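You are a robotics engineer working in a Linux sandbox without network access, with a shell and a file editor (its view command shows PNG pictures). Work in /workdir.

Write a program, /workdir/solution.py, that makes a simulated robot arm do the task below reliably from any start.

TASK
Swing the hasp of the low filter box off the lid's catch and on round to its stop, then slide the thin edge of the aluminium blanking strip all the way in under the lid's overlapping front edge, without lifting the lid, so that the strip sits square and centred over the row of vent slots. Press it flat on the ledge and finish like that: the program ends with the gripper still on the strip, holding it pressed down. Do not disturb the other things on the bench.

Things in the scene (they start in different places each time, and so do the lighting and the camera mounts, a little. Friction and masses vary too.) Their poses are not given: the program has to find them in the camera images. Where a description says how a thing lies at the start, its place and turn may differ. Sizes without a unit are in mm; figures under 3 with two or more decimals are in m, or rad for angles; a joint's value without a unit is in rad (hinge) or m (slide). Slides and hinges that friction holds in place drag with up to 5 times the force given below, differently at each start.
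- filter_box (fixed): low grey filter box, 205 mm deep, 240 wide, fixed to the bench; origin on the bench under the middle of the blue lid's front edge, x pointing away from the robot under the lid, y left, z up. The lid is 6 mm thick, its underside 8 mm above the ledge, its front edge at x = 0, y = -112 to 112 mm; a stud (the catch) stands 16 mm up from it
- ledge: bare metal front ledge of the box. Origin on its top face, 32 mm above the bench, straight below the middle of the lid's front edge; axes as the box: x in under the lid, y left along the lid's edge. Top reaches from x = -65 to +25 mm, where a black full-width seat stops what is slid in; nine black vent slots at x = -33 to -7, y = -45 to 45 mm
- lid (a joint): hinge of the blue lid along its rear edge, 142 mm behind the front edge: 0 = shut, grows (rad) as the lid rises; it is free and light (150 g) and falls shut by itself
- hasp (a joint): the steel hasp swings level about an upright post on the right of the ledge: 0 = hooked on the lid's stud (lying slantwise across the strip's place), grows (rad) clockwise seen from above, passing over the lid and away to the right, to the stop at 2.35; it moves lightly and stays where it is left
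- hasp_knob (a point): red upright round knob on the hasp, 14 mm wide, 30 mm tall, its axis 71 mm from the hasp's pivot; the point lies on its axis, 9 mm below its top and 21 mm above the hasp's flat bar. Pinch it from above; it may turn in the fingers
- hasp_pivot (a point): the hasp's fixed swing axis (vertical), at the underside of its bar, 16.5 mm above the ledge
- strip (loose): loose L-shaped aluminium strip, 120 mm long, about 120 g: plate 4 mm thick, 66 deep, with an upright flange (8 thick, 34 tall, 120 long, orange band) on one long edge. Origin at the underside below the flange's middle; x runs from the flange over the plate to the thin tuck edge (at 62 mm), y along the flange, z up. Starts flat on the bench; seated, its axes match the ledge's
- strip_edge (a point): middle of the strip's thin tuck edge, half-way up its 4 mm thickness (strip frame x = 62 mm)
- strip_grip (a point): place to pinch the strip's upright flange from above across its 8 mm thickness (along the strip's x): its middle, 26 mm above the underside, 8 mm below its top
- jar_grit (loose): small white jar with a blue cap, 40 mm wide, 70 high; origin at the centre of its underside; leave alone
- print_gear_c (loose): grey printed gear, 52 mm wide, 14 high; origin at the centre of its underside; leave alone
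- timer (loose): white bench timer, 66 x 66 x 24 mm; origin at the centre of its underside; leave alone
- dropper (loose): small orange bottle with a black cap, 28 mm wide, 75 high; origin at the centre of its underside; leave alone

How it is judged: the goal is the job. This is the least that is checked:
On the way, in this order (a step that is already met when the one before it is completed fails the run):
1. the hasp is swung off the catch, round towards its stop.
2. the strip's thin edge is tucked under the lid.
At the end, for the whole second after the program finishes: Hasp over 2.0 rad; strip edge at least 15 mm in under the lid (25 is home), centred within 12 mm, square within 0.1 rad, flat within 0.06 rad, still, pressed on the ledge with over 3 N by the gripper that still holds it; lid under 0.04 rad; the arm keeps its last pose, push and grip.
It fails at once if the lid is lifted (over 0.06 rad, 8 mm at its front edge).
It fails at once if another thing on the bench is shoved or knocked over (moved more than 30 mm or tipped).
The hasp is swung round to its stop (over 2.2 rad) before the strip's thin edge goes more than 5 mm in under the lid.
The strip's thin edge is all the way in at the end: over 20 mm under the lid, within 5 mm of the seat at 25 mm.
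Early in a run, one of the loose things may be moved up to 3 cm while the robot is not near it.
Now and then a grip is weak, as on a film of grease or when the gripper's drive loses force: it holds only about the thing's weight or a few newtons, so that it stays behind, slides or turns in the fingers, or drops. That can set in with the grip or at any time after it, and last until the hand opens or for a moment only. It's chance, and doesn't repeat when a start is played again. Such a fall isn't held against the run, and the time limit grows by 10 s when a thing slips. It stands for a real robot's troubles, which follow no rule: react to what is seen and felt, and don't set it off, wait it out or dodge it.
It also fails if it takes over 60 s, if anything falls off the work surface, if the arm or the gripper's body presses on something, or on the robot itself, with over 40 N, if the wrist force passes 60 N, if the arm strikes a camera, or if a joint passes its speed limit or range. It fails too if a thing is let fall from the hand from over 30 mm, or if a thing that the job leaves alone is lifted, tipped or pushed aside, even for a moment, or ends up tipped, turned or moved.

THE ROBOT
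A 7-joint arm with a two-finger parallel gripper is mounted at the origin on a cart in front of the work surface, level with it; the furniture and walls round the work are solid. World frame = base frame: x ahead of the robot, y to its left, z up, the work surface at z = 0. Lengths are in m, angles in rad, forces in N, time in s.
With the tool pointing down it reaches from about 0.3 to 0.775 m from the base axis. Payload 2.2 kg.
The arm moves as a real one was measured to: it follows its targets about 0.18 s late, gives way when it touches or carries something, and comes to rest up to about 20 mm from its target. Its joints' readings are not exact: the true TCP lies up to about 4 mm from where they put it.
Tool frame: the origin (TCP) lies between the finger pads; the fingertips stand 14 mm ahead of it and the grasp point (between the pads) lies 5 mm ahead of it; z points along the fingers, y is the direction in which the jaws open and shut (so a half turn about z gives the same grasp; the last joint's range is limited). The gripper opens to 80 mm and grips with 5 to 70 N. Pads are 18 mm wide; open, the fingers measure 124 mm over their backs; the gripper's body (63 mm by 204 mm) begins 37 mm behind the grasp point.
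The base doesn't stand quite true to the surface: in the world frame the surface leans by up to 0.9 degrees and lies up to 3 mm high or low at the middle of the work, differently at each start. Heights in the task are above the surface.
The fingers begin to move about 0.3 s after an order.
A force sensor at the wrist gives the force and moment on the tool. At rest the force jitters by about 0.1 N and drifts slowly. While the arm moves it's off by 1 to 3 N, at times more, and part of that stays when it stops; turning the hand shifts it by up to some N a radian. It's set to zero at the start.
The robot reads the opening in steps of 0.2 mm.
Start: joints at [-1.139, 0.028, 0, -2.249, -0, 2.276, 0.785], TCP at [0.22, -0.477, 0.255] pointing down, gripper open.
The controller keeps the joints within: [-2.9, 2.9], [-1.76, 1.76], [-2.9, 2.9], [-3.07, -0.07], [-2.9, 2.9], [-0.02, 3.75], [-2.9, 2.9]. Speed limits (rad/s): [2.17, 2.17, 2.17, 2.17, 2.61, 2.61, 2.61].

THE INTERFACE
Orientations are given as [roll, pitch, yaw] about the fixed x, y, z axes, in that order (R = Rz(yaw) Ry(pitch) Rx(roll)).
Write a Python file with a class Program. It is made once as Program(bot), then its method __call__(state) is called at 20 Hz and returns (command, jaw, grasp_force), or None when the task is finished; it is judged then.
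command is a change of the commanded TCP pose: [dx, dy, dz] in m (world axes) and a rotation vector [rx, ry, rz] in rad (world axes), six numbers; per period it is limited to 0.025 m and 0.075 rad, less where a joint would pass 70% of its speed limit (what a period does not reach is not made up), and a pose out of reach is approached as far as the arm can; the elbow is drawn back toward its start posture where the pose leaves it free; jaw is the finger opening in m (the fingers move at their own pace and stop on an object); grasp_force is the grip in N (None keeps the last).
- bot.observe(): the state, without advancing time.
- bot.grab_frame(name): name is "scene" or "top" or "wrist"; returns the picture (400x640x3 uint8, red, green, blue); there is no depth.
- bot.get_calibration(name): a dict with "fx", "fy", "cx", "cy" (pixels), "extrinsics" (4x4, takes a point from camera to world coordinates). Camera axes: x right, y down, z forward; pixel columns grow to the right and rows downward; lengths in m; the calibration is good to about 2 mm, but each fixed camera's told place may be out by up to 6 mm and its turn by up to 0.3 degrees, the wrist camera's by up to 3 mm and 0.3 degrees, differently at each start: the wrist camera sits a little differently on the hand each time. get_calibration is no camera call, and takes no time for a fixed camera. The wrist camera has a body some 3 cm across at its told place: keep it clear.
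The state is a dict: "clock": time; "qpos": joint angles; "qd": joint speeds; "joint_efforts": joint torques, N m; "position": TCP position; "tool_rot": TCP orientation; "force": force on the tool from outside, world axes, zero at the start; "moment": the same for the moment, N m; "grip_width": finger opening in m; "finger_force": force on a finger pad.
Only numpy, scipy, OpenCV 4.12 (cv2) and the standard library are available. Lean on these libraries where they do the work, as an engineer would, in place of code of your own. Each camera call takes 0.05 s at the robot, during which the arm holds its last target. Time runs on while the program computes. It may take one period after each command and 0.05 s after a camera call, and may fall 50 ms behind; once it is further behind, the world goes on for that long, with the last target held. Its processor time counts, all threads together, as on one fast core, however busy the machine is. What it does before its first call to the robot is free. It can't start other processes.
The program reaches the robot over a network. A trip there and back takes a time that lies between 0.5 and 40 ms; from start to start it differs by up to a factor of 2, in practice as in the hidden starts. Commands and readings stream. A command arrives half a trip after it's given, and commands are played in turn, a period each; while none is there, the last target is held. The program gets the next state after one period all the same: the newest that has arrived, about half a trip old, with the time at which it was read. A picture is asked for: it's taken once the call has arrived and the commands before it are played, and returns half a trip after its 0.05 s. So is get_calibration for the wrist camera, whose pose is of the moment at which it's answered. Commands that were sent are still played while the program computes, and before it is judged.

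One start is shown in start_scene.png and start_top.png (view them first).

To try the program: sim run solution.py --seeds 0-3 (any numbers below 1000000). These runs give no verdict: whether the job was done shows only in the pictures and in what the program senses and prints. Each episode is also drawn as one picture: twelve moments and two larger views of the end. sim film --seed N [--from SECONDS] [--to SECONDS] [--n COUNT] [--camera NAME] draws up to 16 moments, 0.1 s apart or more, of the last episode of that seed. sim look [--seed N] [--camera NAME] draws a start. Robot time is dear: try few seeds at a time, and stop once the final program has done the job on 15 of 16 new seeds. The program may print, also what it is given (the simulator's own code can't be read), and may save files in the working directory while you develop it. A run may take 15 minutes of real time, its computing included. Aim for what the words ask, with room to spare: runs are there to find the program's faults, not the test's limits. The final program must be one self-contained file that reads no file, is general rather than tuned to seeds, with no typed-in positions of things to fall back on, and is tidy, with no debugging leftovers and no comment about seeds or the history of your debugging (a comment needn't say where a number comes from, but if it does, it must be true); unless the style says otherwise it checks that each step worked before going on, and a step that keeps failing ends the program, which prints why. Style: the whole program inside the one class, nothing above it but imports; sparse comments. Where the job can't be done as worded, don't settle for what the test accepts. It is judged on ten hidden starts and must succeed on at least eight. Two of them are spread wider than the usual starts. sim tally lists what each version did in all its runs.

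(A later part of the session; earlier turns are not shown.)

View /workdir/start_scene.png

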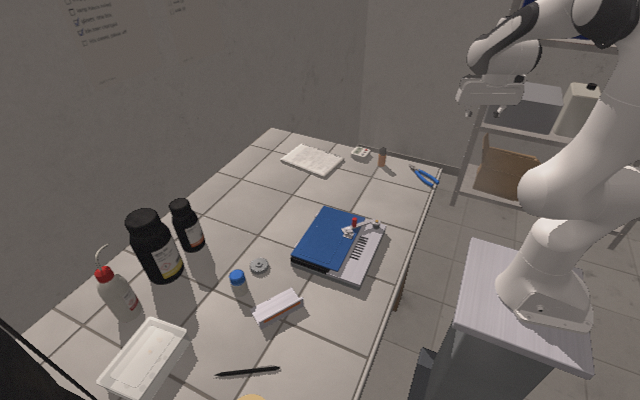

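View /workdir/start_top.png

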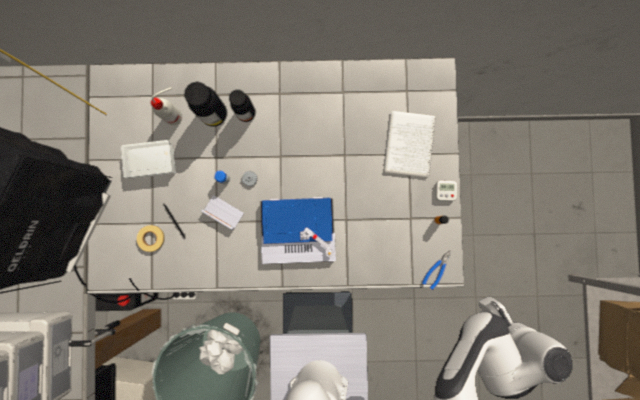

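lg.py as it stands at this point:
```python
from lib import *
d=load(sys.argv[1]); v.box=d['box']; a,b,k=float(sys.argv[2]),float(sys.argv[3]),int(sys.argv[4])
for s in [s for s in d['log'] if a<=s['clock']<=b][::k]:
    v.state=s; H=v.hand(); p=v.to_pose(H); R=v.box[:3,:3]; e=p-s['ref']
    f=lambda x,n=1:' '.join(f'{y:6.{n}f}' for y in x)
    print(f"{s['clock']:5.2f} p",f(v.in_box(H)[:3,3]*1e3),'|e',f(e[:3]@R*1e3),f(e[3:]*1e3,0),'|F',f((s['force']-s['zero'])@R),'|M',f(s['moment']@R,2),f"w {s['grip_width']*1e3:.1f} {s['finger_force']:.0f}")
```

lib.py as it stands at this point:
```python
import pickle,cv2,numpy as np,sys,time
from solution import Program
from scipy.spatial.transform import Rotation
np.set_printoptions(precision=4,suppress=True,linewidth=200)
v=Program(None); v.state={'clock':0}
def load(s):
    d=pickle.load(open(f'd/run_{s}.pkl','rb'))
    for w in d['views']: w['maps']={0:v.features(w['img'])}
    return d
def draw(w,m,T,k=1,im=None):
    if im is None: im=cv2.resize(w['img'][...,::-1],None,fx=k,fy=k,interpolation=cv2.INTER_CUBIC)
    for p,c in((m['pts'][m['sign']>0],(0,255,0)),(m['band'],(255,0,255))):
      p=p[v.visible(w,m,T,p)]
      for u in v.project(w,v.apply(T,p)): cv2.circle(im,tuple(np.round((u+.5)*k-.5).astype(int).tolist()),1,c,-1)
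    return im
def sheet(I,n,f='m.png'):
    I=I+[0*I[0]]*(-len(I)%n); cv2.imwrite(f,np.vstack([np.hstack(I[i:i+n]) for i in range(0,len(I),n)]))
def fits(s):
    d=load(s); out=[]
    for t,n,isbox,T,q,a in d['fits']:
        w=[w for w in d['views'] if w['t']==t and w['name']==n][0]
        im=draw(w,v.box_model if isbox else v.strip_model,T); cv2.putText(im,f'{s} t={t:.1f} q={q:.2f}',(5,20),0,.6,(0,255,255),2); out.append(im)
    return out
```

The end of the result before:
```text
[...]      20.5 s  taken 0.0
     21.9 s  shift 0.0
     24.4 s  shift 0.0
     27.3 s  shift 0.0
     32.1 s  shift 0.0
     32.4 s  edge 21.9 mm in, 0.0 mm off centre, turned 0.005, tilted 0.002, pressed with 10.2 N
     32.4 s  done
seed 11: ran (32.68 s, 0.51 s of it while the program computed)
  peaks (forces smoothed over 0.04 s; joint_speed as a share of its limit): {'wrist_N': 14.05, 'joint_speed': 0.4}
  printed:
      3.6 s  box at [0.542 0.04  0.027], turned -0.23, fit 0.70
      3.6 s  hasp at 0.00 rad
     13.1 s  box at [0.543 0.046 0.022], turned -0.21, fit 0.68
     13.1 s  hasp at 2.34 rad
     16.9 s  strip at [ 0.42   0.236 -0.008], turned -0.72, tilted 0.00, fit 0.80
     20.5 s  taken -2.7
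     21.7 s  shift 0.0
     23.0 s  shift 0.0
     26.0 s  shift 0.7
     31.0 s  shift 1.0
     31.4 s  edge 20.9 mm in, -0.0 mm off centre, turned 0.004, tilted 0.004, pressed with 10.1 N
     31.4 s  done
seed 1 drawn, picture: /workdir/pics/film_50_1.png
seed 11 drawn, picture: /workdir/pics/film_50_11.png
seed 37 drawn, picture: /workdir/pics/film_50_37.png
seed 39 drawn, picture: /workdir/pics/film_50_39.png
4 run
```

View /workdir/pics/film_50_39.png

View /workdir/pics/film_50_11.png

```bash
cd /workdir; python3 lg.py 11 22.9 32 3; python3 lg.py 39 27 33 6; python3 lg.py 1 8.8 10.6 2;  python3 -c "
from lib import *
sheet([i for s in (1,11,37) for i in fits(s)[:3]],3)"
```

View /workdir/m.png

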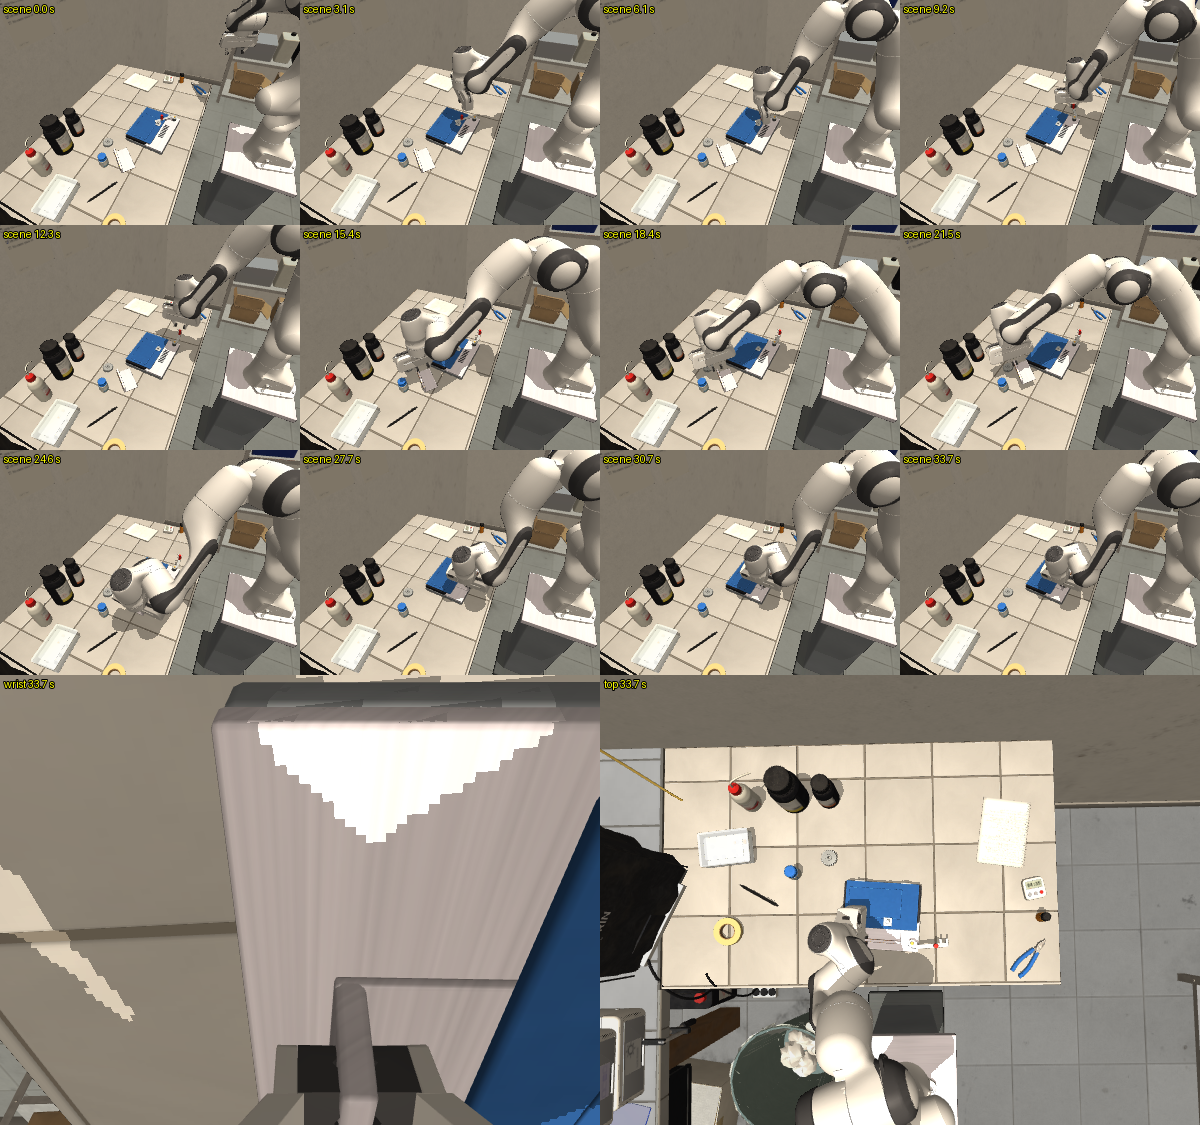

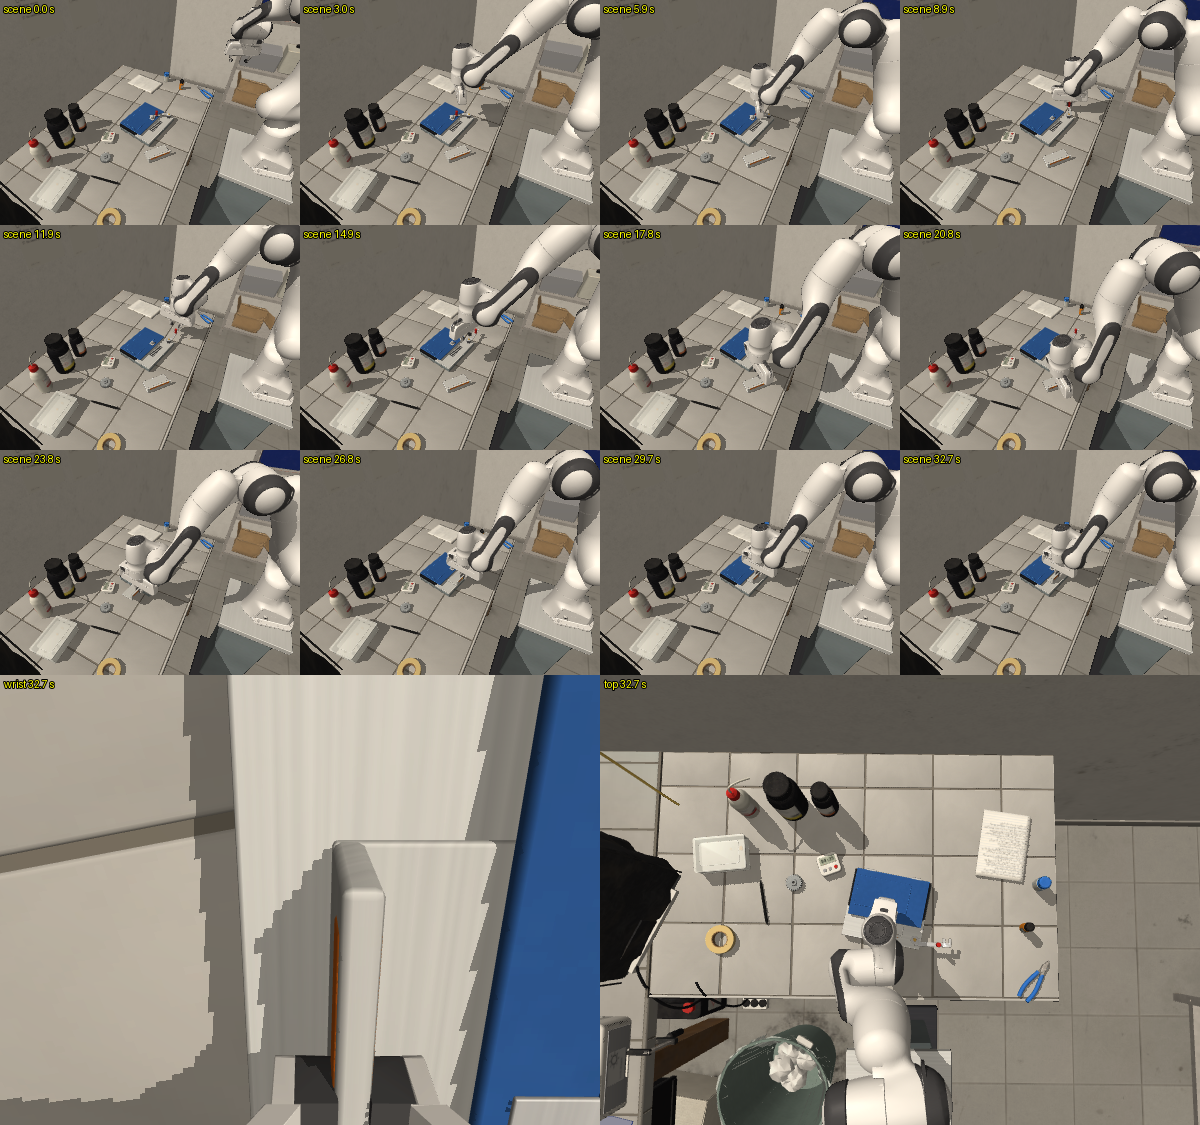

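```text
22.93 p  -55.0  201.6   58.6 |e  -10.0   -3.1   -5.0      4      0    -34 |F    0.4    0.6    0.3 |M  -0.03  -0.06  -0.01 w 7.7 60
23.14 p  -47.8  206.6   60.6 |e   -2.8    2.4   -3.1      2     -0     -6 |F    0.0   -0.4    0.1 |M  -0.05   0.03  -0.02 w 7.7 60
23.29 p  -45.8  207.7   62.7 |e    0.1    9.7   -0.9      1     -1      0 |F   -0.2   -0.2    0.0 |M  -0.02   0.02  -0.02 w 7.7 60
23.44 p  -44.5  205.8   62.7 |e    3.6   25.3   -0.9      1     -1      1 |F   -0.3    0.4    0.0 |M  -0.01   0.06  -0.02 w 7.7 60
23.59 p  -42.1  197.2   60.5 |e    9.4   44.6   -3.2      6      4      2 |F    0.5    1.1   -0.4 |M   0.07  -0.02  -0.02 w 7.7 60
23.74 p  -42.4  175.5   57.0 |e   13.1   54.8   -6.6     13     14      3 |F    0.4    1.3   -0.7 |M   0.05  -0.01  -0.02 w 7.7 60
23.89 p  -44.5  145.1   57.8 |e   15.0   56.4   -5.8      6     13      5 |F   -0.3   -0.2    0.7 |M   0.02   0.02  -0.01 w 7.7 60
24.04 p  -49.9  111.2   61.1 |e   13.6   54.5   -2.5      2      8      4 |F    0.7   -0.7   -0.6 |M  -0.04   0.01  -0.02 w 7.7 60
24.19 p  -57.3   77.7   63.8 |e    9.7   48.9    0.1      4      4      2 |F    0.0   -0.2    0.0 |M  -0.06   0.03  -0.01 w 7.7 60
24.34 p  -63.9   46.2   64.5 |e    5.3   34.9    0.9      4      2      1 |F   -0.3   -0.8   -0.0 |M  -0.10   0.04  -0.03 w 7.7 60
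24.49 p  -68.8   21.1   64.3 |e    1.2   16.0    0.6      3      2      0 |F   -0.0   -0.5    0.6 |M  -0.14   0.05  -0.02 w 7.7 60
24.64 p  -71.8    7.8   64.3 |e   -1.8    3.1    0.6      2      1     -0 |F   -0.9   -0.9   -0.4 |M  -0.15   0.04  -0.03 w 7.7 60
24.79 p  -72.7    5.7   64.6 |e   -2.7    1.0    1.0      1      1      1 |F    0.3    0.6    0.1 |M  -0.04   0.04  -0.01 w 7.7 60
24.94 p  -72.5    5.8   64.8 |e   -2.3    1.1    3.0     -0      0      1 |F    0.4    0.4   -0.4 |M  -0.06   0.02  -0.01 w 7.7 60
25.09 p  -72.4    5.8   64.8 |e   -1.7    1.2    9.1     -1     -0      1 |F    0.5    0.1   -0.4 |M  -0.05   0.03  -0.03 w 7.7 60
25.24 p  -72.2    5.9   64.6 |e   -0.9    1.2   17.2     -3     -2      1 |F    0.4   -0.1    0.4 |M  -0.06   0.03  -0.02 w 7.7 60
25.39 p  -72.9    5.6   59.9 |e   -1.0    0.9   18.5     -5     -2      1 |F   -0.2   -0.4    0.7 |M  -0.05   0.03  -0.02 w 7.7 60
25.54 p  -74.5    4.6   49.5 |e   -2.5   -0.1    9.9     -2     -1      1 |F   -0.5    0.1    0.6 |M  -0.04   0.03  -0.03 w 7.7 60
25.69 p  -76.4    3.4   40.2 |e   -4.4   -1.2    0.6      2      0      0 |F    0.1    0.9   -0.0 |M  -0.05   0.05  -0.02 w 7.7 60
25.84 p  -76.3    3.3   37.9 |e   -4.3   -1.4   -1.7      1     -0     -0 |F   -0.2    0.2    0.8 |M  -0.10   0.06  -0.01 w 7.7 60
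25.99 p  -73.2    4.4   39.7 |e   -1.2   -0.2    0.1     -4     -2     -0 |F    0.2   -0.1    0.2 |M  -0.05   0.03  -0.02 w 7.7 60
26.21 p  -71.5    5.1   40.7 |e    0.5    0.4    1.1     -8     -3     -0 |F   -0.3    0.0   -0.1 |M  -0.06   0.05  -0.01 w 7.7 60
26.36 p  -71.5    5.0   40.5 |e    0.5    0.3    0.9     -7     -3     -0 |F   -0.2   -0.1    0.0 |M  -0.05   0.04  -0.01 w 7.7 60
26.51 p  -72.3    4.6   39.1 |e   -0.3   -0.0   -0.5     -4     -2     -1 |F    0.2    0.1    0.1 |M  -0.05   0.03  -0.02 w 7.7 60
26.66 p  -73.0    4.3   37.2 |e   -1.0   -0.3   -2.4     -1     -1     -1 |F   -0.4    0.4    2.4 |M  -0.14   0.01  -0.03 w 7.7 60
26.81 p  -72.2    4.5   37.3 |e   -0.2   -0.1   -2.3     -2     -1     -1 |F   -0.2    0.2    2.1 |M  -0.17   0.01  -0.05 w 7.7 60
26.96 p  -71.8    4.7   37.0 |e   -1.0    0.0   -2.6     -2     -1     -1 |F   -0.4    0.0    3.2 |M  -0.28   0.01  -0.07 w 7.7 60
27.11 p  -71.5    4.8   36.9 |e   -4.3    0.1   -2.7     -2     -1     -1 |F   -0.8    0.0    3.8 |M  -0.30   0.04  -0.07 w 7.7 60
27.26 p  -69.5    5.1   36.9 |e   -5.9    0.4   -2.7     -4     -2     -1 |F   -0.5    0.1    3.6 |M  -0.27   0.05  -0.05 w 7.7 60
27.41 p  -65.8    5.5   36.8 |e   -5.8    0.8   -2.8     -8     -3     -1 |F   -1.0    0.3    4.1 |M  -0.31   0.14  -0.06 w 7.7 60
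27.56 p  -62.1    5.4   36.8 |e   -5.7    0.7   -2.8     -8     -3     -1 |F   -1.1    0.2    3.9 |M  -0.31   0.17  -0.05 w 7.7 60
27.71 p  -58.4    5.1   36.9 |e   -5.6    0.4   -2.7     -4     -1     -0 |F   -0.8    0.2    4.1 |M  -0.28   0.06  -0.06 w 7.7 60
27.86 p  -54.5    4.9   36.9 |e   -5.3    0.2   -2.7     -3     -1     -0 |F   -0.8    0.2    4.3 |M  -0.28   0.05  -0.06 w 7.7 60
28.01 p  -50.9    4.8   37.0 |e   -5.3    0.2   -2.7     -2     -1     -0 |F   -1.1    0.8    4.3 |M  -0.29   0.04  -0.05 w 7.7 60
28.16 p  -47.6    4.8   37.0 |e   -5.6    0.2   -2.6     -1     -0     -0 |F   -1.1    0.4    4.4 |M  -0.28   0.03  -0.05 w 7.7 60
28.31 p  -44.2    4.8   37.1 |e   -5.0    0.1   -2.5     -1      0     -0 |F   -1.2    0.5    4.6 |M  -0.27   0.03  -0.05 w 7.7 60
28.46 p  -41.2    4.6   37.0 |e   -4.4   -0.1   -2.6      1      1      1 |F   -3.7    0.8    5.9 |M  -0.26   0.48   0.09 w 7.7 60
28.61 p  -40.9    4.5   37.3 |e   -6.5   -0.2   -2.3      5      2      3 |F   -4.2    0.1    5.4 |M  -0.41   0.57   0.04 w 7.7 60
28.76 p  -40.8    4.4   37.5 |e   -8.8   -0.3   -2.1      7      3      3 |F   -5.4    0.1    5.5 |M  -0.38   0.84   0.09 w 7.7 60
28.91 p  -40.7    4.4   37.6 |e  -11.1   -0.3   -2.0      7      3      3 |F   -6.2   -0.0    5.8 |M  -0.39   1.09   0.12 w 7.7 60
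29.06 p  -40.6    4.4   37.7 |e  -11.8   -0.3   -1.9      8      3      3 |F   -7.6   -0.1    6.1 |M  -0.39   1.38   0.11 w 7.7 60
29.21 p  -40.6    4.3   37.7 |e  -11.8   -0.3   -1.9      9      3      3 |F   -7.8   -0.0    6.5 |M  -0.37   1.38   0.12 w 7.7 60
29.36 p  -40.6    4.3   37.6 |e  -11.8   -0.3   -2.1      9      3      3 |F   -7.2    0.4    6.8 |M  -0.26   1.23   0.11 w 7.7 60
29.51 p  -40.7    4.3   37.4 |e  -11.9   -0.4   -2.2      9      3      3 |F   -6.8    0.9    7.3 |M  -0.16   1.13   0.11 w 7.7 60
29.66 p  -40.7    4.4   37.2 |e  -11.9   -0.3   -2.5      9      3      3 |F   -8.6    0.5    8.9 |M  -0.33   1.45   0.10 w 7.7 60
29.81 p  -40.9    4.4   36.8 |e  -12.1   -0.2   -2.8      6      2      3 |F   -7.9    0.8    9.4 |M  -0.38   1.33   0.10 w 7.7 60
29.96 p  -41.1    4.5   36.4 |e  -12.3   -0.1   -3.3     -0     -0      4 |F   -8.1    0.4   12.1 |M  -0.57   1.35   0.09 w 7.7 60
30.11 p  -41.2    4.6   36.2 |e  -12.4   -0.1   -3.4     -2     -1      4 |F   -7.7    0.4   13.0 |M  -0.62   1.30   0.09 w 7.7 60
30.26 p  -41.2    4.6   36.2 |e  -12.4   -0.1   -3.4     -2     -1      4 |F   -6.9    0.5   12.8 |M  -0.63   1.16   0.09 w 7.7 60
30.41 p  -41.2    4.6   36.2 |e  -12.4   -0.1   -3.4     -3     -1      4 |F   -5.6    0.7   11.6 |M  -0.59   0.89   0.08 w 7.7 60
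30.56 p  -41.2    4.6   36.2 |e  -12.4   -0.0   -3.4     -4     -1      4 |F   -4.4    0.8   10.7 |M  -0.57   0.69   0.07 w 7.7 60
30.71 p  -41.2    4.6   36.2 |e  -12.4   -0.0   -3.4     -4     -1      4 |F   -4.1    0.8   10.3 |M  -0.58   0.64   0.08 w 7.7 60
30.86 p  -41.3    4.6   36.3 |e  -12.5   -0.0   -3.4     -4     -1      4 |F   -4.2    0.6   10.1 |M  -0.59   0.60   0.08 w 7.7 60
31.01 p  -41.2    4.6   36.3 |e  -12.4   -0.1   -3.4     -4     -1      4 |F   -4.0    0.7   10.1 |M  -0.60   0.60   0.08 w 7.7 60
31.23 p  -41.3    4.6   36.3 |e  -12.5   -0.1   -3.4     -4     -1      4 |F   -4.1    0.7   10.0 |M  -0.59   0.60   0.09 w 7.7 60
31.38 p  -41.3    4.6   36.3 |e  -12.5   -0.0   -3.4     -4     -1      4 |F   -4.0    0.6   10.0 |M  -0.58   0.62   0.08 w 7.7 60
27.02 p  -76.2   45.4   42.2 |e   -4.2   -2.7    0.8     11     -5     16 |F   -0.5    0.7   -0.7 |M   0.57   0.06   0.04 w 7.7 60
27.38 p  -71.4   49.0   42.2 |e    0.6    0.8    0.8     -2     -4      5 |F    0.1   -0.1   -0.2 |M   0.56   0.02   0.05 w 7.7 60
27.68 p  -70.7   48.0   42.0 |e    1.3   -0.2    0.6     -3     -2      3 |F   -0.0   -0.0    0.2 |M   0.54   0.03   0.04 w 7.7 60
27.98 p  -73.1   47.6   38.0 |e   -1.1   -0.6   -3.4      2      4      2 |F    0.1   -0.1    0.4 |M   0.57   0.04   0.04 w 7.7 60
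28.28 p  -72.8   47.5   33.9 |e   -0.8   -0.6   -7.5      1      1      0 |F   -0.5    0.2    2.0 |M   0.37   0.02   0.02 w 7.7 60
28.58 p  -71.7   47.9   33.1 |e    0.3   -0.3   -8.4     -2      2     -2 |F   -0.8   -0.1    3.0 |M   0.10   0.00  -0.04 w 7.7 60
28.88 p  -70.5   48.1   32.8 |e   -5.7   -0.1   -8.6     -4      2     -2 |F   -1.0   -0.2    3.3 |M   0.08   0.03  -0.05 w 7.7 60
29.18 p  -63.3   48.7   32.3 |e   -5.7    0.5   -9.1    -11      2     -7 |F   -1.3   -0.1    3.9 |M   0.01  -0.00  -0.06 w 7.7 60
29.48 p  -55.9   50.0   32.0 |e   -5.5    1.8   -9.4    -15     -1    -11 |F   -0.7   -0.3    4.7 |M  -0.21   0.01  -0.12 w 7.7 60
29.78 p  -49.0   49.7   32.9 |e   -5.8    1.5   -8.6     -7     -2     -2 |F   -1.2    0.3    4.5 |M  -0.10  -0.00  -0.09 w 7.7 60
30.08 p  -41.7   48.9   33.0 |e   -4.1    0.7   -8.4     -3     -0     -1 |F   -1.9    0.0    4.6 |M  -0.11  -0.04  -0.07 w 7.7 60
30.38 p  -40.0   48.4   33.3 |e   -7.2    0.2   -8.1      4      1      2 |F   -5.5    1.3    6.7 |M  -0.00   0.79  -0.25 w 7.7 60
30.68 p  -39.7   48.3   33.7 |e  -10.9    0.1   -7.7      7      1      2 |F   -7.9    1.8    6.5 |M   0.11   1.35  -0.36 w 7.7 60
30.98 p  -39.6   48.3   33.8 |e  -10.8    0.1   -7.6      8      1      2 |F   -7.3    1.1    6.4 |M  -0.06   1.25  -0.31 w 7.7 60
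31.28 p  -39.8   48.3   33.5 |e  -11.0    0.1   -7.9      8      3      3 |F   -6.2    0.9    7.2 |M  -0.06   0.92  -0.28 w 7.7 60
31.58 p  -39.9   48.3   33.2 |e  -11.1    0.1   -8.2      6      4      5 |F   -7.0    0.5    9.3 |M  -0.21   1.03  -0.38 w 7.7 60
31.88 p  -40.3   48.2   32.4 |e  -11.5    0.0   -9.0      1     -0      6 |F   -6.6    0.5   11.1 |M  -0.41   0.82  -0.39 w 7.7 60
32.24 p  -40.4   48.2   32.3 |e  -11.6    0.0   -9.1     -2      0      5 |F   -5.1    0.6   10.2 |M  -0.38   0.53  -0.26 w 7.7 60
 8.84 p   -6.4 -158.0   47.8 |e   23.0   11.3    0.3    -13      5    287 |F   -1.6   -1.4    3.1 |M   1.19   0.73   0.16 w 13.6 20
 8.94 p  -12.8 -160.7   47.9 |e   20.7    9.0    0.4    -17      7    238 |F   -1.6   -0.9    0.7 |M   1.15   0.49   0.14 w 13.6 20
 9.04 p  -18.3 -162.4   48.0 |e   17.2    7.4    0.4    -19      8    176 |F   -0.5   -1.6    0.9 |M   1.14   0.38   0.15 w 13.6 20
 9.14 p  -22.5 -163.4   48.1 |e   13.6    6.5    0.5    -20      6    118 |F   -0.7   -1.5    1.3 |M   1.03   0.30   0.15 w 13.6 20
 9.24 p  -25.1 -163.8   48.1 |e   11.0    6.2    0.5    -19      3     76 |F   -0.2   -2.1    0.7 |M   0.84   0.30   0.17 w 13.6 20
 9.34 p  -26.3 -163.9   48.1 |e    9.8    6.0    0.5    -18      1     55 |F   -1.0   -2.1    0.7 |M   0.79   0.35   0.21 w 13.6 20
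 9.44 p  -27.1 -164.0   48.1 |e   10.2    5.9    0.5    -18      1     45 |F    0.1    0.2    0.1 |M   0.92   0.31   0.19 w 13.6 20
 9.54 p  -27.4 -164.1   48.1 |e   12.4    6.0    0.5    -17      2     40 |F    0.2   -0.1    0.3 |M   0.82   0.38   0.22 w 13.6 20
 9.64 p  -27.9 -164.1   48.1 |e   14.3    6.0    0.5    -15      4     37 |F    0.7    0.0    0.3 |M   0.87   0.29   0.18 w 13.6 20
 9.74 p  -28.7 -164.2   48.1 |e   15.8    6.1    0.5    -13      4     34 |F    2.1    0.1    0.3 |M   0.86   0.06   0.09 w 13.6 20
 9.84 p  -29.4 -164.2   48.1 |e   17.6    6.2    0.5    -10      3     31 |F    2.7   -0.1   -0.1 |M   0.85  -0.11   0.03 w 13.6 20
 9.94 p  -30.1 -164.3   48.1 |e   19.3    6.2    0.5     -7      2     28 |F    3.6   -0.1   -0.8 |M   0.87  -0.28  -0.04 w 13.6 20
10.04 p  -30.8 -164.3   48.1 |e   20.9    6.3    0.5     -5      2     26 |F    4.9   -0.6   -1.1 |M   0.85  -0.44  -0.10 w 13.6 20
10.14 p  -31.6 -164.3   48.1 |e   22.5    6.4    0.5     -3      1     23 |F    5.8   -0.7   -1.1 |M   0.90  -0.61  -0.15 w 13.6 20
10.24 p  -32.6 -164.4   48.1 |e    0.0    0.0    0.0      0      0      0 |F    6.3   -0.6   -1.2 |M   0.93  -0.72  -0.17 w 13.6 20
10.34 p  -33.8 -164.4   48.1 |e   -1.2    0.0   -0.0      2     -0     -1 |F    5.6   -1.8   -1.6 |M   0.72  -0.69  -0.21 w 13.6 20
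10.44 p  -33.5 -164.2   48.0 |e   -1.0    0.2   -0.0      1     -1      2 |F    2.8   -5.3   -0.1 |M  -0.05  -0.02  -0.19 w 13.6 20
10.54 p  -33.3 -164.2   48.0 |e   -0.7    0.2   -0.1     -0     -2      4 |F    2.7   -5.2   -0.2 |M  -0.07  -0.01  -0.19 w 13.6 20
```

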